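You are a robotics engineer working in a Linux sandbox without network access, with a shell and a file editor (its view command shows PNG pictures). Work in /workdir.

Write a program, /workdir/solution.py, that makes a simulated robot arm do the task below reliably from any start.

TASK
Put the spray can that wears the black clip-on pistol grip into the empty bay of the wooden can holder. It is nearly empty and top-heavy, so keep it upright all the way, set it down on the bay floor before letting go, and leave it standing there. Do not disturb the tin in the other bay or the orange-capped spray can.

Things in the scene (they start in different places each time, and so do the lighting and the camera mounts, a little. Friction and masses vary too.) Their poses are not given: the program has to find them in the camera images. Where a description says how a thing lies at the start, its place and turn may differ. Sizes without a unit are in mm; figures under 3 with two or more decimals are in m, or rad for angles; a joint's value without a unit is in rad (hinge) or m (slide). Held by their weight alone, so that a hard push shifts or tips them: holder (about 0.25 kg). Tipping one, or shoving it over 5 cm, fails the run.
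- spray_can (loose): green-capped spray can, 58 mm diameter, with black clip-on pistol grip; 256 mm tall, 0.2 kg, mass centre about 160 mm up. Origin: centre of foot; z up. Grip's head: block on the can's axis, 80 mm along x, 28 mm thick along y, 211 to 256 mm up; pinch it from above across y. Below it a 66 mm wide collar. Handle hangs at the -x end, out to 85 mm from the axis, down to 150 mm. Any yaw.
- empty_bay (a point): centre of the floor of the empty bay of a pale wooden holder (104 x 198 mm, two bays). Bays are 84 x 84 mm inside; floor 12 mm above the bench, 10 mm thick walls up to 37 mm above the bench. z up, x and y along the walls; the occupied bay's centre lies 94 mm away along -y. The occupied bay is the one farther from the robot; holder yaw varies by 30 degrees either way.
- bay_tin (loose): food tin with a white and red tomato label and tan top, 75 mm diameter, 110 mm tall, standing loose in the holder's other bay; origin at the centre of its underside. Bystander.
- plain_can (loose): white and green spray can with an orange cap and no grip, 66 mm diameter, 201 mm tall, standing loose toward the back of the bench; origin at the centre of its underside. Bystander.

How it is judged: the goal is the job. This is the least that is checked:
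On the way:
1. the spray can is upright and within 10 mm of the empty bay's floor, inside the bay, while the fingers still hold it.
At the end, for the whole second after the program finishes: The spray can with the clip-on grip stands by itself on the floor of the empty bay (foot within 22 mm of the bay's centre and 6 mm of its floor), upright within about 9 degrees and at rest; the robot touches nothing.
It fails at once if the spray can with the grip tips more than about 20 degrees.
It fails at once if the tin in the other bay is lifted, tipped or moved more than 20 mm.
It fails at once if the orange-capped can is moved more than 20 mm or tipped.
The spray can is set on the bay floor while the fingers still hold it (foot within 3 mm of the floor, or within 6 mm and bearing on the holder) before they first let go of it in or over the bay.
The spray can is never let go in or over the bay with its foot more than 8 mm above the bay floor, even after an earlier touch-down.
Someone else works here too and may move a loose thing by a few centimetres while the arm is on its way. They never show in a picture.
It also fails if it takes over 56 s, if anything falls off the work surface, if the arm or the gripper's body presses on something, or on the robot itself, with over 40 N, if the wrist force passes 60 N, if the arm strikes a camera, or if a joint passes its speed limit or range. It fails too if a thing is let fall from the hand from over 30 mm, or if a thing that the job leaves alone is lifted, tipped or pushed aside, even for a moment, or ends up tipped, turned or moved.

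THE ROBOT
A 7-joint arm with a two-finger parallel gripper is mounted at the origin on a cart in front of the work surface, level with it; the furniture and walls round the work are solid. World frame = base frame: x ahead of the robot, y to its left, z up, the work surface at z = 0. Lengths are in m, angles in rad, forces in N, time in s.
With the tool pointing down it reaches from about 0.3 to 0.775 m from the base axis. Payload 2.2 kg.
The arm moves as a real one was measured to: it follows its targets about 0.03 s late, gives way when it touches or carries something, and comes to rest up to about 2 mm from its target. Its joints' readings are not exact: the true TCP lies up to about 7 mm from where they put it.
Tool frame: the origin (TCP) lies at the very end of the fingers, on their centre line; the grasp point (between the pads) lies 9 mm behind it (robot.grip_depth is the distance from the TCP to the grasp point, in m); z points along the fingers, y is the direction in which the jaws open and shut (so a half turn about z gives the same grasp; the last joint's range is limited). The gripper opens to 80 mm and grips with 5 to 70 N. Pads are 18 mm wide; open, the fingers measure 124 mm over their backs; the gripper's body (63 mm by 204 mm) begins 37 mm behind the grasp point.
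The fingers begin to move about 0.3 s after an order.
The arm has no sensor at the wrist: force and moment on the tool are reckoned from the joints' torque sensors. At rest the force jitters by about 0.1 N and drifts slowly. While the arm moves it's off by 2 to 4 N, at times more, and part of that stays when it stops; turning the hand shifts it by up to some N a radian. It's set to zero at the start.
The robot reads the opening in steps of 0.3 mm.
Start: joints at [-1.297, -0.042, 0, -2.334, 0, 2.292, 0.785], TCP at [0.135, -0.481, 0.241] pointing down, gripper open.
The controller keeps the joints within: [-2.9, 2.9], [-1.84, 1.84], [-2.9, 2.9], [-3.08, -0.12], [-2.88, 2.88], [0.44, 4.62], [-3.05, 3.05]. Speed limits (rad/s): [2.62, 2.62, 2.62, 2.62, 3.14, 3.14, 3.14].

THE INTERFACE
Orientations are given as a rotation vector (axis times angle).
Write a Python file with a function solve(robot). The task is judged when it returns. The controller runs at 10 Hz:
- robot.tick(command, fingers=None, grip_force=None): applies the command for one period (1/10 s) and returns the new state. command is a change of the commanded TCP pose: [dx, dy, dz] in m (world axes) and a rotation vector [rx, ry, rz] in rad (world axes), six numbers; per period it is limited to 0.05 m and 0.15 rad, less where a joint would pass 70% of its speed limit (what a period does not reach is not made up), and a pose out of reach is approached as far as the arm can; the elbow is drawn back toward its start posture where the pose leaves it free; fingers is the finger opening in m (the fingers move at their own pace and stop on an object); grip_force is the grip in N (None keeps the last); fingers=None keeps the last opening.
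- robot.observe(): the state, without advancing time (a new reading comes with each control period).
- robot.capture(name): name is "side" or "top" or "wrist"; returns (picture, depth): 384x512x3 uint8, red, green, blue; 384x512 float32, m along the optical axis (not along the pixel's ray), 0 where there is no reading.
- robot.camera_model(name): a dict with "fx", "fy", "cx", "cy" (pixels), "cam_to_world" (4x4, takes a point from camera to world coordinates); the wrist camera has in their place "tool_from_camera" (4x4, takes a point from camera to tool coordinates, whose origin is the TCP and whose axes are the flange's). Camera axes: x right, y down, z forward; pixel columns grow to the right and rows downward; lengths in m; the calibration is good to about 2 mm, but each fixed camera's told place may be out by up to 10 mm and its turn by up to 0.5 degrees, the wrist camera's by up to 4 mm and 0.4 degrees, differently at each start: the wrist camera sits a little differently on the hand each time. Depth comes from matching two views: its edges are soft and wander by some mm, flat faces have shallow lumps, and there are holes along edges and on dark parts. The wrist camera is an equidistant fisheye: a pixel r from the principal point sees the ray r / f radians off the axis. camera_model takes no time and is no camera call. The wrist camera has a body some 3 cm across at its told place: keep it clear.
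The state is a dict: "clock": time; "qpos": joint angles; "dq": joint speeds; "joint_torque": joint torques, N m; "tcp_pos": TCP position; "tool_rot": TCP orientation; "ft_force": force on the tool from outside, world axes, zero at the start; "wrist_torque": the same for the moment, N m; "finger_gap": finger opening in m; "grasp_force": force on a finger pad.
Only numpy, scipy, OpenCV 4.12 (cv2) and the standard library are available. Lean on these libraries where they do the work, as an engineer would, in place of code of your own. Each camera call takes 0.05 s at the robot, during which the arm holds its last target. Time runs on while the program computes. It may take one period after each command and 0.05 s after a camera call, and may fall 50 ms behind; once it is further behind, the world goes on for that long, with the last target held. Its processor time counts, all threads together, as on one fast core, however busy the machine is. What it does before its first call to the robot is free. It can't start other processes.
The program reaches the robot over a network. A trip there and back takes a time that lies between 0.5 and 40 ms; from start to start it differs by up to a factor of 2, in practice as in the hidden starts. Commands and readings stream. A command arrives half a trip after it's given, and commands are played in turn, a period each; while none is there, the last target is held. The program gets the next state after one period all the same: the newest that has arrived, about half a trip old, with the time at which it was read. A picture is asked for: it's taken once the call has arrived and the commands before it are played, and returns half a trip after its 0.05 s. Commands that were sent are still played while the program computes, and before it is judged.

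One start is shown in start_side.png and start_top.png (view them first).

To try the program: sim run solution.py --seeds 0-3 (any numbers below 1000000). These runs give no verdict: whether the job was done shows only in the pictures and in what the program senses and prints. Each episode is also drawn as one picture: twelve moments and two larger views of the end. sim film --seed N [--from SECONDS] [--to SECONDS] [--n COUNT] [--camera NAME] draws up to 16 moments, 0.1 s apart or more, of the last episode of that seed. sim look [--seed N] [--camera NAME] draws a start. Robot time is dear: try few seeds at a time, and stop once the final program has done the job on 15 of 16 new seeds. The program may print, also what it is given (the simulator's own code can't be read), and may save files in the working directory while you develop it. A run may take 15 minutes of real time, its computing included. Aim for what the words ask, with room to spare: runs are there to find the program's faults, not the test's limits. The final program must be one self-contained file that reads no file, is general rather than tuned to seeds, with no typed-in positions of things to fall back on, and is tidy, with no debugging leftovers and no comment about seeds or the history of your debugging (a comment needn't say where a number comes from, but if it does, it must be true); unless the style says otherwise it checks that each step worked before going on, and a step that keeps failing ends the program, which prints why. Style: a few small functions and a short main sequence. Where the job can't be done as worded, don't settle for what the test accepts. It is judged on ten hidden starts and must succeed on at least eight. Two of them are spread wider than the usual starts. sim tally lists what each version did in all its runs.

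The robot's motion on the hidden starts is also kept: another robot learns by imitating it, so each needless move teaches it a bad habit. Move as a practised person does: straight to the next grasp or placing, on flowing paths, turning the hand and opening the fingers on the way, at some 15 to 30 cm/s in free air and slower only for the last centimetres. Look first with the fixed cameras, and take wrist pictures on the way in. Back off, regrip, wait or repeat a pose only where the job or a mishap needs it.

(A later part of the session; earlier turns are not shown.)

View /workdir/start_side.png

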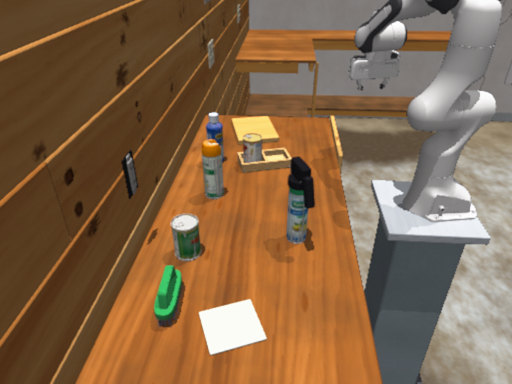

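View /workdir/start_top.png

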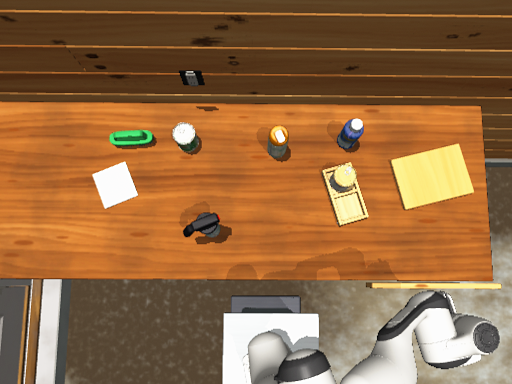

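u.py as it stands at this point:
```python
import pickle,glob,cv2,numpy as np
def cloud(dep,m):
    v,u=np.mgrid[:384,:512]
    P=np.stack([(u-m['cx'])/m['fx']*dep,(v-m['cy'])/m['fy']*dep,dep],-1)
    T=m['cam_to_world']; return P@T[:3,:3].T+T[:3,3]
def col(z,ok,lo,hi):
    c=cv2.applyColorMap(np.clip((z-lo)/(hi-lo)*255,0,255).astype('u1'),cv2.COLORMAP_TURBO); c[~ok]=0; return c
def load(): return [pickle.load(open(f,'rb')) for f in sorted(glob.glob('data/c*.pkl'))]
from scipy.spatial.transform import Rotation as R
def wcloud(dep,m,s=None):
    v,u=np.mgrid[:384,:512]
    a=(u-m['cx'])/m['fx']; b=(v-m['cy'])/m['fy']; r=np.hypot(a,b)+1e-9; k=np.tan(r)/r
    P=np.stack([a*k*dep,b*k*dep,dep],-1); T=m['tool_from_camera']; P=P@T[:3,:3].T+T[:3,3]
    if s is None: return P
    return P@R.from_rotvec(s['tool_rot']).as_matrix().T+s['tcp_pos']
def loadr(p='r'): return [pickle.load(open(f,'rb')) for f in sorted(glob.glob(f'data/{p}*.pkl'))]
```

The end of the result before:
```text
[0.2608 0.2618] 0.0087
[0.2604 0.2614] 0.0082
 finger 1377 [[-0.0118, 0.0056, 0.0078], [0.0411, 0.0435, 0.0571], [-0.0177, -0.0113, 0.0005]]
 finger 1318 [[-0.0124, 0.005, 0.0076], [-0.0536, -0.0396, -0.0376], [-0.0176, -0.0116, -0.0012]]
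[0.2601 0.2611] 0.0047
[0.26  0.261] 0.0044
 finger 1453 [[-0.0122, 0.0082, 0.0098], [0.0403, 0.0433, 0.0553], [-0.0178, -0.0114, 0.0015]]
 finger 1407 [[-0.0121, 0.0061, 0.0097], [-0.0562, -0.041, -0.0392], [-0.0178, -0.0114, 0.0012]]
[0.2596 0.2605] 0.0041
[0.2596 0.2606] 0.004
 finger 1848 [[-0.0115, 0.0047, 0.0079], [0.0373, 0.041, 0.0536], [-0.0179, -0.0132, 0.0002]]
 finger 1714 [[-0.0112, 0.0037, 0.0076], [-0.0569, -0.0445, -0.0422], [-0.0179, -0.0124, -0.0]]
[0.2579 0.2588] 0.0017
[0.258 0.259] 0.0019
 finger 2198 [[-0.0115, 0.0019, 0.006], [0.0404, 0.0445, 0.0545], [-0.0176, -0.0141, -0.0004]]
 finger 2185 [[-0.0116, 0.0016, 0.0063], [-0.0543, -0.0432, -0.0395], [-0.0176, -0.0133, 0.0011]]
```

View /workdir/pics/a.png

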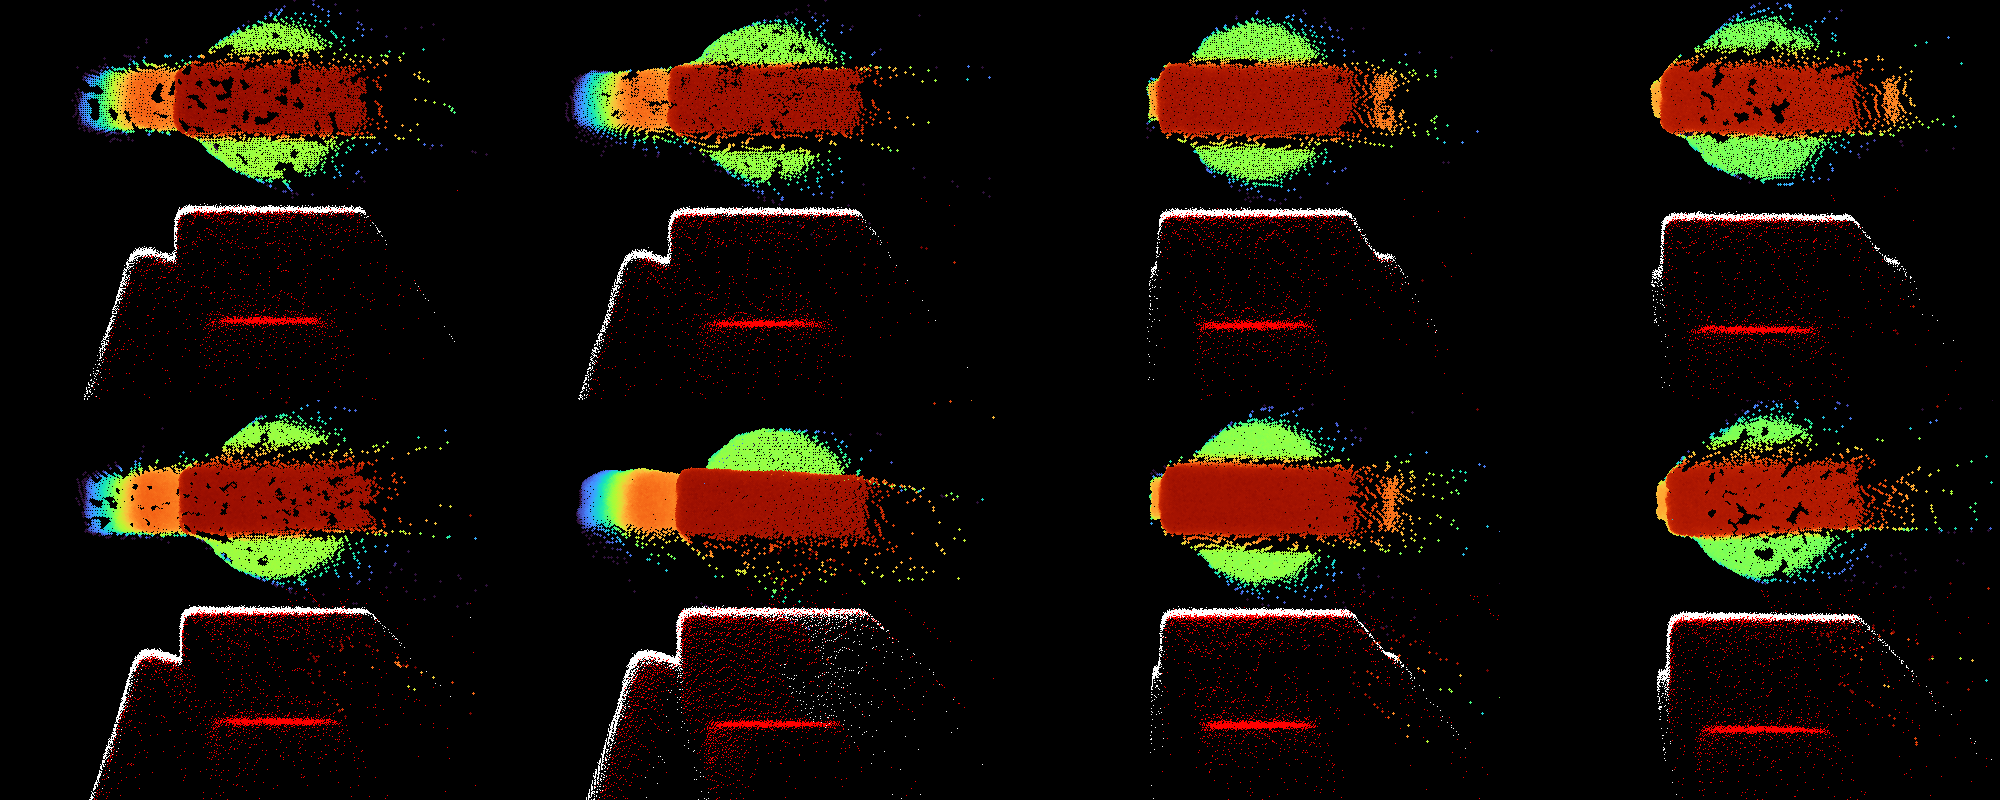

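```bash
cd /workdir; cat > solution.py <<'E'
"""Stand the spray can with the pistol grip in the empty bay of the can holder.

The top camera gives a rough fix on the can and the holder, the wrist camera
refines each on the way in, and the bay floor is found by touch.
"""
from collections import namedtuple

import cv2
import numpy as np
from scipy import ndimage
from scipy.optimize import least_squares
from scipy.spatial.transform import Rotation

# The things, in m.
CAN_HEIGHT, CAN_RADIUS = 0.256, 0.029
HEAD_LENGTH, HEAD_WIDTH = 0.080, 0.028
BAY_PITCH, BAY_FLOOR, RIM_HEIGHT = 0.094, 0.012, 0.037
TIN_TOP = BAY_FLOOR + 0.110

# The robot and the way it works.
PERIOD, SHUTTER = 0.1, 0.05
OPEN, GRIP_FORCE = 0.08, 40.0
PINCH_DEPTH = 0.031                      # fingertips below the top of the head
HANG = CAN_HEIGHT - PINCH_DEPTH          # foot of the held can below the TCP
HOVER = 0.022                            # fingertips above the head at the last look
TURN_RATE = 1.3                          # rad/s
WRIST_RANGE = (-2.05, 3.6)               # hand yaw less base angle that the last joint allows
BUMP_FORCE, TOUCH_FORCE = 9.0, 3.0
TRIES = 3
UP = np.array([0.0, 0.0, 1.0])

Place = namedtuple("Place", "pos yaw")


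class Failure(Exception):
    """A step did not work and cannot be put right."""


def wrap(angle, period=2 * np.pi):
    return (angle + period / 2) % period - period / 2


def heading(vector):
    return np.arctan2(vector[1], vector[0])


def along(yaw):
    return np.array([np.cos(yaw), np.sin(yaw), 0.0])


def at_height(pos, z):
    return np.array([pos[0], pos[1], z])


def flat_distance(a, b):
    return np.hypot(a[..., 0] - b[0], a[..., 1] - b[1])


# ---------------------------------------------------------------- seeing

def pixel_rays(model, fisheye):
    """Each pixel's ray in camera axes, scaled to unit depth."""
    row, col = np.mgrid[:384, :512]
    x, y = (col - model["cx"]) / model["fx"], (row - model["cy"]) / model["fy"]
    scale = 1.0
    if fisheye:
        angle = np.hypot(x, y) + 1e-9
        scale = np.tan(angle) / angle
    return np.dstack([x * scale, y * scale, np.ones_like(x)]).astype(np.float32)


def unproject(depth, rays, pose):
    """An image of 3D points in the frame of `pose`; NaN where there is no reading."""
    points = cv2.transform(rays * depth[..., None], pose[:3])
    points[depth <= 0] = np.nan
    return points


def largest_patch(mask):
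    """The largest connected part of a mask, bridging small holes and dropping thin fringes."""
    kernel = np.ones((3, 3), np.uint8)
    solid = cv2.morphologyEx(mask.astype(np.uint8), cv2.MORPH_CLOSE, kernel)
    labels, count = ndimage.label(cv2.morphologyEx(solid, cv2.MORPH_OPEN, kernel))
    if count == 0:
        return np.zeros_like(mask)
    return mask & (labels == 1 + np.argmax(np.bincount(labels.ravel())[1:]))


def level(points, region):
    """The points with z counted from the plane of the bench, as seen within `region`."""
    bench = points[region & (np.abs(points[..., 2]) < 0.03)][::7]
    if len(bench) < 100:
        raise Failure("the bench is not in view")
    design = np.c_[bench[:, :2], np.ones(len(bench))]
    keep = np.ones(len(bench), bool)
    for tolerance in (0.012, 0.008, 0.006):
        plane = np.linalg.lstsq(design[keep], bench[keep, 2], rcond=None)[0]
        keep = np.abs(design @ plane - bench[:, 2]) < tolerance
    levelled = points.copy()
    levelled[..., 2] -= points[..., 0] * plane[0] + points[..., 1] * plane[1] + plane[2]
    return levelled


def wall_distance(xy, bay):
    """Distance from each point to the nearest wall's centre line; `bay` is x, y and the heading to the tin."""
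    c, s = np.cos(bay[2]), np.sin(bay[2])
    local = (xy - bay[:2]) @ np.array([[c, -s], [s, c]])
    local[:, 0] -= BAY_PITCH * (local[:, 0] > BAY_PITCH / 2)
    return np.abs(local).max(axis=1) - BAY_PITCH / 2


def fit_walls(xy, guess, scales):
    """Fit the holder's walls to points on their rim, ever less tolerant of stray points."""
    bay = np.array(guess, float)
    for scale in scales:
        bay = least_squares(lambda b: wall_distance(xy, b), bay, loss="cauchy", f_scale=scale,
                            x_scale=[1, 1, 10], max_nfev=15).x
    return bay


def rough_head(picture, points):
    """Top of the grip's head in a levelled overhead view: the only dark thing that tall."""
    tall = np.abs(points[..., 2] - CAN_HEIGHT) < 0.025
    top = points[largest_patch(tall & (picture.max(axis=2) < 150))]
    if len(top) < 40:
        return None
    axis = np.linalg.eigh(np.cov(top[:, :2].T))[1][:, 1]
    return Place(at_height(top.mean(axis=0), CAN_HEIGHT), heading(axis))


def rough_bay(picture, points):
    """The empty bay in a levelled overhead view: the ring of walls next to the tan-topped tin."""
    z = points[..., 2]
    tan = picture[..., 0] > 1.1 * picture[..., 2]
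    lid = points[largest_patch(tan & (np.abs(z - TIN_TOP) < 0.015))]
    if len(lid) < 80:
        return None
    tin = lid.mean(axis=0)
    span = flat_distance(points, tin)
    rim = points[(span > 0.055) & (span < 0.17) & (z > 0.017) & (z < 0.05)][:, :2]
    guesses = [np.r_[(tin - BAY_PITCH * along(yaw))[:2], yaw] for yaw in np.radians(np.arange(-70, 71, 4))]
    votes = [np.sum(np.abs(wall_distance(rim, guess)) < 0.008) for guess in guesses]
    if max(votes) < 60:
        return None
    best = guesses[np.argmax(votes)]
    return Place(at_height(best, BAY_FLOOR), best[2])


def survey(robot):
    """The head, the empty bay and the points on the bench within reach, from the top camera."""
    model = robot.camera_model("top")
    rays = pixel_rays(model, fisheye=False)
    for _ in range(TRIES):
        picture, depth = robot.capture("top")
        points = unproject(depth, rays, model["cam_to_world"])
        in_reach = (points[..., 0] > 0.25) & (flat_distance(points, (0, 0)) < 0.86)
        points = level(points, in_reach)
        points[~in_reach] = np.nan
        head, bay = rough_head(picture, points), rough_bay(picture, points)
        if head and bay:
            return head, bay, points[in_reach]
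    raise Failure("the top camera does not show the " + ("holder" if head else "can with the grip"))


def fine_head(points, guess, hand_yaw):
    """Centre and yaw of the head's flat top in a wrist view, or None if it isn't clearly seen."""
    z = points[..., 2]
    near = (flat_distance(points, guess.pos) < 0.12) & (np.abs(z - guess.pos[2]) < 0.014)
    if near.sum() < 200:
        return None
    height = np.median(z[largest_patch(near)])
    top = points[largest_patch(near & (np.abs(z - height) < 0.004))]
    if len(top) < 200:
        return None
    corners = cv2.boxPoints(cv2.minAreaRect(top[:, :2] * 1000)) / 1000
    short, long = sorted([corners[1] - corners[0], corners[2] - corners[1]], key=np.linalg.norm)
    length, width = np.linalg.norm(long), np.linalg.norm(short)
    if abs(width - HEAD_WIDTH) > 0.008 or not 0.05 < length < HEAD_LENGTH + 0.012:
        return None
    yaw = hand_yaw + wrap(heading(long) - hand_yaw, np.pi)
    # The end toward the camera is the sharp one; the other may be hidden by the hand.
    centre = at_height(corners.mean(axis=0), height) + (length - HEAD_LENGTH) / 2 * along(yaw)
    return Place(centre, yaw)


def fine_bay(points, guess):
    """Centre of the empty bay's floor in a wrist view, or None if its walls aren't clearly seen."""
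    middle = guess.pos + BAY_PITCH / 2 * along(guess.yaw)
    span = flat_distance(points, middle)
    height = level(points, span < 0.3)[..., 2]
    rim = points[(span < 0.16) & (np.abs(height - RIM_HEIGHT) < 0.005)]
    if len(rim) < 150:
        return None
    rim = rim[::1 + len(rim) // 800].astype(float)
    bay = fit_walls(rim[:, :2], [*guess.pos[:2], guess.yaw], scales=(0.015, 0.005))
    on_wall = np.abs(wall_distance(rim[:, :2], bay)) < 0.007
    offset = rim[on_wall, :2] - bay[:2]
    walls_seen = sum(np.sum(np.abs(offset - BAY_PITCH / 2 * along(bay[2] + side)[:2]).max(axis=1) < 0.025) > 8
                     for side in np.arange(4) * np.pi / 2)
    if on_wall.mean() < 0.6 or walls_seen < 3:
        return None
    return Place(at_height(bay, np.median(rim[on_wall, 2]) - RIM_HEIGHT + BAY_FLOOR), bay[2])


def finger_offset(points):
    """How far off the tool's centre line, along y, the open fingers appear among points in tool axes."""
    pads = points[(np.abs(points[..., 0]) < 0.02) & (np.abs(points[..., 2] + 0.008) < 0.01)][:, 1]
    left, right = pads[(pads > 0.03) & (pads < 0.06)], pads[(pads < -0.03) & (pads > -0.06)]
    if min(len(left), len(right)) < 100:
        return 0.0
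    return (np.percentile(left, 10) + np.percentile(right, 90)) / 2


# ---------------------------------------------------------------- moving

def rounded(corners, radius):
    """Dense points along a polyline with rounded corners, and the distance to each."""
    t = np.linspace(0, 1, 20)[:, None]
    path = [corners[:1]]
    for i in range(1, len(corners) - 1):
        ends = []
        for j in (i - 1, i + 1):
            leg = corners[j] - corners[i]
            share = 1.0 if j in (0, len(corners) - 1) else 0.5
            ends.append(corners[i] + leg * min(share, radius / (np.linalg.norm(leg) + 1e-9)))
        path.append((1 - t) ** 2 * ends[0] + 2 * t * (1 - t) * corners[i] + t ** 2 * ends[1])
    path = np.vstack(path + [corners[-1:]])
    return path, np.r_[0, np.cumsum(np.linalg.norm(np.diff(path, axis=0), axis=1))]


class Arm:
    """The downward-pointing hand: its commanded pose, latest readings and camera."""

    def __init__(self, robot):
        self.robot = robot
        model = robot.camera_model("wrist")
        self.rays = pixel_rays(model, fisheye=True)
        self.mount = np.array(model["tool_from_camera"])
        self.centred = False
        self.state = robot.observe()
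        self.pos = np.array(self.state["tcp_pos"])
        self.yaw = heading(Rotation.from_rotvec(self.state["tool_rot"]).apply([1, 0, 0]))
        self.speed = 0.0

    def step(self, pos, yaw, **fingers):
        self.state = self.robot.tick([*(pos - self.pos), 0, 0, yaw - self.yaw], **fingers)
        self.pos, self.yaw = pos, yaw
        if np.linalg.norm(self.state["tcp_pos"] - pos) > 0.04:
            raise Failure("the arm does not follow its path")

    def glide(self, waypoints, yaw, speed, end_speed=0.0, radius=0.1, guarded=False):
        """Flow past the waypoints at a mean `speed`, turning on the way. False if a guarded move bumps."""
        path, distance = rounded(np.array([self.pos, *waypoints]), radius)
        length, start_yaw = distance[-1], self.yaw
        duration = max(length / speed, 1.5 * abs(yaw - start_yaw) / TURN_RATE, 0.3)
        ticks = int(np.ceil(duration / PERIOD))
        first, last = (min(v * ticks * PERIOD, 2 * length) for v in (self.speed, end_speed))
        free_force = self.state["ft_force"][2]
        for t in np.arange(1, ticks + 1) / ticks:
            ease = t * t * (3 - 2 * t)
            s = length * ease + t * (1 - t) * (first * (1 - t) - last * t)
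            self.step(np.array([np.interp(s, distance, axis) for axis in path.T]),
                      start_yaw + (yaw - start_yaw) * ease)
            if guarded and self.state["ft_force"][2] - free_force > BUMP_FORCE:
                self.speed = 0.0
                return False
        self.speed = end_speed
        return True

    def set_fingers(self, opening, done):
        """Order the fingers and hold still until `done(state)`; False if that never comes."""
        self.speed = 0.0
        for _ in range(25):
            self.step(self.pos, self.yaw, fingers=opening, grip_force=GRIP_FORCE)
            if done(self.state):
                return True
        return False

    def look(self):
        """A wrist picture as world points. The first, with open fingers, also centres the camera on them."""
        before = self.state
        depth = self.robot.capture("wrist")[1]
        after = self.robot.observe()
        if not self.centred:
            self.mount[1, 3] -= finger_offset(unproject(depth, self.rays, self.mount))
            self.centred = True
        # The picture dates from between the two readings.
        share = np.clip(1 - SHUTTER / max(after["clock"] - before["clock"], SHUTTER), 0, 1)
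        start, end = (Rotation.from_rotvec(s["tool_rot"]) for s in (before, after))
        hand = np.eye(4)
        hand[:3, :3] = (start * (start.inv() * end) ** share).as_matrix()
        hand[:3, 3] = (1 - share) * before["tcp_pos"] + share * after["tcp_pos"]
        return unproject(depth, self.rays, hand @ self.mount)


# ---------------------------------------------------------------- the job

def carry_yaw(yaw, source, target):
    """The nearest hand yaw at which the held can won't hide the target from the wrist camera."""
    travel = heading(target - source)
    yaw = travel + np.clip(yaw - travel, -np.pi / 2, np.pi / 2)
    return np.clip(yaw, *(heading(target) + np.array(WRIST_RANGE)))


def grasp_yaw(hand_yaw, head, bay):
    """Of the ways to pinch the head, the one that needs the least turning, above all with the can in hand."""
    yaws = [yaw for yaw in head.yaw + np.pi * np.arange(-2, 3)
            if WRIST_RANGE[0] < yaw - heading(head.pos) < WRIST_RANGE[1]]
    return min(yaws, key=lambda yaw: abs(yaw - hand_yaw) + 1.5 * abs(carry_yaw(yaw, head.pos, bay.pos) - yaw))


def approach(arm, head, yaw):
    """Sweep up and over to the can, and return its head as the wrist camera sees it on the way in."""
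    cruise = head.pos[2] + 0.095
    goal = at_height(head.pos, cruise)
    chord = goal - at_height(arm.pos, cruise)
    direction = chord / np.linalg.norm(chord)
    waypoints = [at_height(arm.pos + min(0.15, 0.4 * np.linalg.norm(chord)) * direction, cruise)]
    middle = goal - chord / 2
    if flat_distance(middle, (0, 0)) < 0.36:    # keep clear of the arm's own base
        waypoints.append(at_height(0.38 * along(heading(middle)), cruise))
    lead_in = goal - waypoints[-1]
    waypoints.append(goal - 0.06 * lead_in / np.linalg.norm(lead_in))
    arm.glide(waypoints, yaw, speed=0.23, end_speed=0.13, radius=0.2)
    head = fine_head(arm.look(), head, yaw) or Place(head.pos, yaw)
    arm.glide([at_height(head.pos, cruise), head.pos + HOVER * UP], head.yaw, speed=0.12, end_speed=0.06)
    return head


def line_up(arm, head):
    """Take a last look from just above the head, and follow the can if it has been moved."""
    for _ in range(TRIES + 1):
        seen = fine_head(arm.look(), head, arm.yaw)
        if seen is None:
            arm.speed = 0.0
            arm.glide([head.pos + 0.08 * UP], arm.yaw, speed=0.12)
            continue
        head = seen
        if flat_distance(arm.pos, head.pos) < 0.012 and abs(head.yaw - arm.yaw) < 0.25:
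            return head
        arm.speed = 0.0
        arm.glide([head.pos + HOVER * UP], head.yaw, speed=0.08)
    raise Failure("cannot get a steady view of the grip's head")


def holding(state):
    return state["grasp_force"] > GRIP_FORCE / 2 and abs(state["finger_gap"] - HEAD_WIDTH) < 0.004


def let_go(arm, opening):
    if not arm.set_fingers(opening, lambda state: state["finger_gap"] > opening - 0.012):
        raise Failure("the fingers do not open")


def pinch(arm, head):
    """Come down astride the head and grip it."""
    for _ in range(TRIES):
        head = line_up(arm, head)
        waypoints = [head.pos + 0.005 * UP, head.pos - PINCH_DEPTH * UP]
        if arm.glide(waypoints, head.yaw, speed=0.08, radius=0.015, guarded=True):
            arm.set_fingers(0.0, lambda state: holding(state) or state["finger_gap"] < HEAD_WIDTH / 2)
            if holding(arm.state):
                return
            let_go(arm, OPEN)
        arm.glide([at_height(arm.pos, head.pos[2] + 2 * HOVER)], arm.yaw, speed=0.1)
    raise Failure("cannot grip the head of the can")


def carry_height(scene, source, target):
    """TCP height at which the can's foot clears the tin and whatever else stands near its way."""
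    others = scene[(scene[:, 2] > TIN_TOP) & (scene[:, 2] < CAN_HEIGHT - 0.04)]
    way = (target - source)[:2]
    share = np.clip((others[:, :2] - source[:2]) @ way / (way @ way), 0, 1)
    gap = np.linalg.norm(others[:, :2] - source[:2] - share[:, None] * way, axis=1)
    heights = np.sort(others[gap < CAN_RADIUS + 0.045, 2])
    return HANG + 0.035 + (heights[-5] if len(heights) > 20 else TIN_TOP)


def sight_bay(arm, bay, height):
    """Lift the can and carry it toward the holder, and return the bay as the wrist camera sees it."""
    source = arm.pos
    yaw = carry_yaw(arm.yaw, source, bay.pos)
    back = along(heading(source - bay.pos))
    stand_off = min(0.16, flat_distance(source, bay.pos) - 0.03)
    waypoints = [at_height(source, height), at_height(bay.pos + stand_off * back, height)]
    arm.glide(waypoints, yaw, speed=0.19, end_speed=0.13, radius=0.11)
    for _ in range(TRIES):
        if not holding(arm.state):
            raise Failure("the can has slipped from the fingers")
        seen = fine_bay(arm.look(), bay)
        if seen:
            return seen
        arm.speed = 0.0
        yaw = np.clip(yaw + np.clip(wrap(heading(-back) - yaw), -0.6, 0.6), *(heading(arm.pos) + np.array(WRIST_RANGE)))
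        arm.glide([at_height(bay.pos + 0.19 * back, height)], yaw, speed=0.1)
    raise Failure("the wrist camera does not show the empty bay")


def touch_down(arm, bay, height):
    """Lower the can into the bay until it bears on something. True if that is the floor."""
    seated = bay.pos + HANG * UP
    waypoints = [at_height(seated, height), seated + 0.045 * UP]
    if not (arm.glide(waypoints, arm.yaw, speed=0.17, end_speed=0.09, radius=0.08, guarded=True)
            and arm.glide([seated + 0.012 * UP], arm.yaw, speed=0.06, end_speed=0.02, guarded=True)):
        return False
    arm.speed = 0.0
    forces = [arm.state["ft_force"][2]]
    while arm.pos[2] > seated[2] - 0.015:
        arm.step(arm.pos - 0.002 * UP, arm.yaw)
        forces.append(arm.state["ft_force"][2])
        if forces[-1] - min(forces[-5:]) > TOUCH_FORCE:
            return arm.state["tcp_pos"][2] < seated[2] + 0.009
    raise Failure("the can does not meet the floor of the bay")


def set_down(arm, bay, height):
    """Stand the held can on the bay floor, looking again if it meets something else first."""
    source = arm.pos
    bay = sight_bay(arm, bay, height)
    for _ in range(TRIES):
        if touch_down(arm, bay, height) and holding(arm.state):
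            return bay
        view = at_height(bay.pos + 0.17 * along(heading(source - bay.pos)), height)
        arm.glide([at_height(arm.pos, height), view], arm.yaw, speed=0.15, radius=0.05)
        bay = fine_bay(arm.look(), bay) or bay
    raise Failure("the can keeps meeting something above the floor of the bay")


def withdraw(arm, bay):
    """Let go, rise clear of the head and check that the can stands in the bay."""
    let_go(arm, 0.06)
    arm.glide([arm.pos + (PINCH_DEPTH + 0.045) * UP], arm.yaw, speed=0.12)
    expected = Place(bay.pos + CAN_HEIGHT * UP, arm.yaw)
    head = fine_head(arm.look(), expected, arm.yaw)
    if head is None or flat_distance(head.pos, expected.pos) > 0.02:
        raise Failure("the can is not seen standing in the bay")


def solve(robot):
    try:
        arm = Arm(robot)
        head, bay, scene = survey(robot)
        bystanders = scene[flat_distance(scene, head.pos) > 0.1]
        head = approach(arm, head, grasp_yaw(arm.yaw, head, bay))
        pinch(arm, head)
        bay = set_down(arm, bay, carry_height(bystanders, arm.pos, bay.pos))
        withdraw(arm, bay)
        print("The can stands in the bay.")
    except Failure as failure:
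        print("Stopped:", failure)
E
cat > t.py <<'E'
from u import *
import solution as S, time
np.set_printoptions(precision=4,suppress=True,linewidth=200)
class Rb:
    def __init__(s,d): s.d=d
    def camera_model(s,n): return s.d[n+'_m']
    def capture(s,n): return s.d[n]
for d in load():
    t=time.time(); h,b,sc=S.survey(Rb(d)); print(h.pos,round(h.yaw,2),b.pos,round(b.yaw,2),round(time.time()-t,3), round(S.grasp_yaw(-1.3,h,b),2), round(S.carry_yaw(S.grasp_yaw(-1.3,h,b),h.pos,b.pos),2),S.carry_height(sc[S.flat_distance(sc,h.pos)>.1],h.pos,b.pos))
for d in loadr():
    h,b,sc=S.survey(Rb(d)); print('rough',h,b)
    rays=S.pixel_rays(d['wm'],True)
    for i,(pic,a,bb,k) in enumerate(d['pics']):
        out=[]
        for sh in (0,1-.05/(bb['clock']-a['clock']),1):
            T=np.eye(4); ra,rb=R.from_rotvec(a['tool_rot']),R.from_rotvec(bb['tool_rot']); T[:3,:3]=(ra*(ra.inv()*rb)**sh).as_matrix(); T[:3,3]=a['tcp_pos']*(1-sh)+sh*bb['tcp_pos']
            t=time.time(); P=S.unproject(pic[1],rays,T@d['wm']['tool_from_camera'])
            r=S.fine_head(P,h,d['log'][k-1][2]) if i<7 else S.fine_bay(P,b)
            out.append(r and np.r_[r.pos,r.yaw])
        print(i,*out,round(time.time()-t,3),round(bb['clock']-a['clock'],3),round(S.finger_offset(S.unproject(pic[1],rays,d['wm']['tool_from_camera'])),4))
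E
python t.py
```

```text
[ 0.3995 -0.2526  0.256 ] 2.34 [0.5449 0.2094 0.012 ] -0.52 0.136 -0.8 -0.3 0.382
[ 0.5032 -0.1851  0.256 ] 2.97 [0.5567 0.1392 0.012 ] -0.38 0.057 -0.17 -0.16 0.382
[0.5431 0.2159 0.256 ] 2.41 [ 0.5934 -0.0867  0.012 ] 0.38 0.038 -0.73 -0.73 0.382
[0.3428 0.29   0.256 ] -2.96 [ 0.4251 -0.1272  0.012 ] 0.1 0.037 0.18 0.18 0.382
[ 0.5591 -0.0927  0.256 ] 2.36 [0.4336 0.2082 0.012 ] -0.38 0.037 -0.78 0.4 0.38591897
[ 0.5458 -0.2608  0.256 ] 3.1 [0.501  0.2487 0.012 ] -0.17 0.038 -0.04 0.09 0.39060074
[0.559  0.1714 0.256 ] 2.66 [ 0.4628 -0.2377  0.012 ] -0.1 0.04 -0.48 -0.48 0.382
[0.4308 0.1567 0.256 ] 2.65 [ 0.3835 -0.2745  0.012 ] -0.24 0.037 -0.49 -0.49 0.382
[ 0.4215 -0.2485  0.256 ] -2.42 [0.4604 0.2812 0.012 ] 0.24 0.038 0.72 0.72 0.382
[ 0.4464 -0.1614  0.256 ] 1.1 [0.6451 0.1817 0.012 ] -0.31 0.037 1.1 1.1 0.382
[0.5131 0.2489 0.256 ] 2.72 [ 0.6388 -0.0638  0.012 ] 0.24 0.038 -0.42 -0.42 0.382
[ 0.5929 -0.2129  0.256 ] 1.29 [0.4522 0.1696 0.012 ] -0.45 0.039 1.29 1.29 0.3878849
rough Place(pos=array([ 0.3995, -0.2526,  0.256 ]), yaw=np.float64(2.3427036529242264)) Place(pos=array([0.5449, 0.2094, 0.012 ]), yaw=np.float64(-0.5235987755982988))
0 [ 0.3881 -0.2626  0.2616 -0.8885] [ 0.3909 -0.2584  0.2618 -0.877 ] [ 0.3966 -0.2501  0.2621 -0.8493] 0.011 0.075 0.0017
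1 [ 0.3872 -0.2613  0.2615 -0.9064] [ 0.3922 -0.2557  0.2614 -0.8919] [ 0.3998 -0.2474  0.2612 -0.8701] 0.01 0.083 0.0017
2 [ 0.3918 -0.2564  0.2612 -0.897 ] [ 0.392  -0.2561  0.2612 -0.8957] [ 0.3923 -0.2556  0.2612 -0.8937] 0.011 0.083 0.0018
3 [ 0.392  -0.2567  0.2655 -0.8963] [ 0.3918 -0.2566  0.2609 -0.8962] [ 0.3916 -0.2569  0.2519 -0.8936] 0.011 0.075 0.0018
4 [ 0.3913 -0.2576  0.2608 -0.884 ] [ 0.3912 -0.2575  0.2608 -0.884 ] [ 0.391  -0.2573  0.2607 -0.884 ] 0.011 0.075 0.0018
5 [ 0.3911 -0.2574  0.2645 -0.8805] [ 0.391  -0.2575  0.2593 -0.8783] [ 0.3911 -0.2575  0.2512 -0.8782] 0.011 0.083 0.0017
6 [ 0.3907 -0.2579  0.2605 -0.8706] [ 0.3906 -0.2578  0.2605 -0.8712] [ 0.3905 -0.2576  0.2605 -0.8712] 0.011 0.083 0.0017
7 [ 0.5433  0.1977  0.0217 -0.4676] [ 0.5447  0.2032  0.0212 -0.4703] [ 0.5468  0.2116  0.0207 -0.4685] 0.02 0.083 0.0018
8 [ 0.5426  0.1993  0.0211 -0.4709] [ 0.5441  0.2048  0.0211 -0.4723] [ 0.5471  0.2155  0.0211 -0.4773] 0.024 0.075 0.0017
9 [ 0.5441  0.2037  0.0203 -0.4806] [ 0.5456  0.208   0.0202 -0.4833] [ 0.5473  0.2147  0.0198 -0.4842] 0.026 0.083 0.0017
10 [ 0.5455  0.2089  0.0201 -0.4817] [ 0.5456  0.2093  0.0201 -0.4827] [ 0.5456  0.2096  0.0201 -0.4837] 0.019 0.083 0.0017
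rough Place(pos=array([0.3428, 0.29  , 0.256 ]), yaw=np.float64(-2.964156365226995)) Place(pos=array([ 0.4251, -0.1272,  0.012 ]), yaw=np.float64(0.10471975511965978))
0 [0.3414 0.2898 0.2579 0.0345] [0.3377 0.2995 0.258  0.0511] [0.3337 0.3092 0.2581 0.0678] 0.011 0.1 0.0005
1 [0.3386 0.2925 0.2601 0.0426] [0.3381 0.2987 0.26   0.0454] [0.3375 0.3056 0.2599 0.0579] 0.01 0.092 0.0006
2 [0.3376 0.3006 0.2603 0.055 ] [0.3376 0.3006 0.2602 0.055 ] [0.3376 0.3007 0.2601 0.055 ] 0.01 0.092 0.0005
3 [0.3384 0.3007 0.2669 0.0753] [0.3383 0.3003 0.2596 0.0754] [0.3382 0.3003 0.2507 0.0756] 0.01 0.092 0.0005
4 [0.3386 0.3001 0.2601 0.0633] [0.3383 0.3    0.2601 0.0633] [0.338  0.2999 0.2601 0.0634] 0.01 0.1 0.0005
5 [0.3384 0.2999 0.266  0.0569] [0.3384 0.3001 0.2584 0.0599] [0.3384 0.3002 0.2505 0.0601] 0.011 0.1 0.0005
6 [0.3266 0.3208 0.26   0.0669] [0.3263 0.3207 0.2601 0.0669] [0.326  0.3207 0.2601 0.067 ] 0.011 0.092 0.0005
7 [ 0.4212 -0.1042  0.0125  0.0726] [ 0.4226 -0.1119  0.0123  0.0752] [ 0.4243 -0.1209  0.012   0.0747] 0.02 0.092 0.0005
8 [ 0.4231 -0.1049  0.0142  0.0685] [ 0.424  -0.1131  0.0138  0.0685] [ 0.4251 -0.1225  0.0132  0.0668] 0.02 0.092 0.0005
9 [ 0.4242 -0.1085  0.0154  0.0727] [ 0.4255 -0.1159  0.0153  0.0724] [ 0.4267 -0.1233  0.0152  0.0721] 0.018 0.1 0.0005
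10 [ 0.4258 -0.1171  0.016   0.0762] [ 0.4258 -0.1174  0.016   0.0771] [ 0.4257 -0.1175  0.0159  0.0753] 0.021 0.1 0.0005
rough Place(pos=array([0.5431, 0.2159, 0.256 ]), yaw=np.float64(2.413375693792919)) Place(pos=array([ 0.5934, -0.0867,  0.012 ]), yaw=np.float64(0.3839724354387525))
0 [ 0.5587  0.1949  0.2593 -0.78  ] [ 0.5598  0.1996  0.2592 -0.7765] [ 0.5621  0.2088  0.259  -0.7697] 0.01 0.075 -0.0025
1 [ 0.5581  0.1967  0.2597 -0.8147] [ 0.5593  0.1998  0.2596 -0.8123] [ 0.5616  0.2059  0.2595 -0.8076] 0.011 0.075 -0.0025
2 [ 0.5585  0.2024  0.2596 -0.7865] [ 0.5586  0.2024  0.2596 -0.7865] [ 0.5586  0.2025  0.2596 -0.7865] 0.01 0.083 -0.0025
3 [ 0.5589  0.2019  0.264  -0.7995] [ 0.5589  0.2023  0.258  -0.7992] [ 0.559   0.2028  0.2489 -0.8013] 0.011 0.083 -0.0024
4 [ 0.5593  0.2015  0.2597 -0.7993] [ 0.5591  0.2015  0.2596 -0.7991] [ 0.5589  0.2015  0.2596 -0.7989] 0.011 0.083 -0.0025
5 [ 0.559   0.2014  0.2637 -0.7975] [ 0.559   0.2016  0.2595 -0.7973] [ 0.559   0.2021  0.2512 -0.7968] 0.011 0.075 -0.0025
6 [ 0.5594  0.2009  0.2597 -0.7891] [ 0.5593  0.2009  0.2597 -0.7874] [ 0.5591  0.2008  0.2596 -0.7873] 0.011 0.075 -0.0025
7 [ 0.6006 -0.0909  0.0139  0.435 ] [ 0.6015 -0.0953  0.0137  0.433 ] [ 0.6029 -0.1042  0.0134  0.4324] 0.02 0.075 -0.0025
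8 [ 0.6019 -0.0902  0.0145  0.4446] [ 0.6026 -0.0968  0.0143  0.4443] [ 0.6036 -0.107   0.0141  0.4458] 0.018 0.083 -0.0024
9 [ 0.6024 -0.0951  0.0153  0.4353] [ 0.6033 -0.098   0.0153  0.4357] [ 0.6045 -0.1024  0.0153  0.4373] 0.02 0.083 -0.0024
10 [ 0.604  -0.0984  0.0155  0.4496] [ 0.6041 -0.0984  0.0157  0.4493] [ 0.6039 -0.0985  0.0154  0.4483] 0.02 0.083 -0.0024
rough Place(pos=array([ 0.5032, -0.1851,  0.256 ]), yaw=np.float64(2.9719284660943135)) Place(pos=array([0.5567, 0.1392, 0.012 ]), yaw=np.float64(-0.3839724354387525))
0 [ 0.4981 -0.1971  0.2576 -0.3883] [ 0.5016 -0.1914  0.2576 -0.3696] [ 0.5069 -0.183   0.2576 -0.3415] 0.01 0.083 0.0005
1 [ 0.4977 -0.1938  0.2578 -0.3804] [ 0.5005 -0.1916  0.258  -0.367 ] [ 0.5045 -0.1882  0.2582 -0.3468] 0.011 0.083 0.0005
2 [ 0.5006 -0.1911  0.2578 -0.3913] [ 0.5006 -0.1911  0.2578 -0.3912] [ 0.5006 -0.1912  0.2578 -0.3911] 0.01 0.075 0.0006
3 [ 0.5004 -0.1912  0.2622 -0.3755] [ 0.5003 -0.1914  0.2562 -0.3509] [ 0.5004 -0.1915  0.2472 -0.3397] 0.011 0.083 0.0005
4 [ 0.5007 -0.1916  0.2579 -0.3636] [ 0.5006 -0.1915  0.2579 -0.3635] [ 0.5004 -0.1913  0.2579 -0.3633] 0.011 0.083 0.0006
5 [ 0.5003 -0.1918  0.2619 -0.3598] [ 0.5004 -0.1918  0.2578 -0.3597] [ 0.5006 -0.1918  0.2495 -0.3595] 0.011 0.075 0.0005
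6 [ 0.5004 -0.1923  0.2581 -0.3568] [ 0.5003 -0.1922  0.2581 -0.3567] [ 0.5001 -0.192   0.258  -0.3566] 0.012 0.083 0.0005
7 [ 0.5467  0.1316  0.0127 -0.4187] [ 0.5476  0.1376  0.0127 -0.4166] [ 0.5491  0.1465  0.0125 -0.4178] 0.02 0.083 0.0005
8 [ 0.5461  0.1323  0.0129 -0.4079] [ 0.5474  0.1373  0.0129 -0.4081] [ 0.5494  0.1449  0.0128 -0.4087] 0.019 0.083 0.0005
9 [ 0.546   0.1349  0.0129 -0.4058] [ 0.5469  0.1381  0.013  -0.4061] [ 0.5483  0.143   0.0132 -0.4065] 0.02 0.083 0.0005
10 [ 0.5471  0.1385  0.0131 -0.4121] [ 0.5471  0.1387  0.0132 -0.4132] [ 0.5472  0.1386  0.0132 -0.4133] 0.023 0.075 0.0005
```

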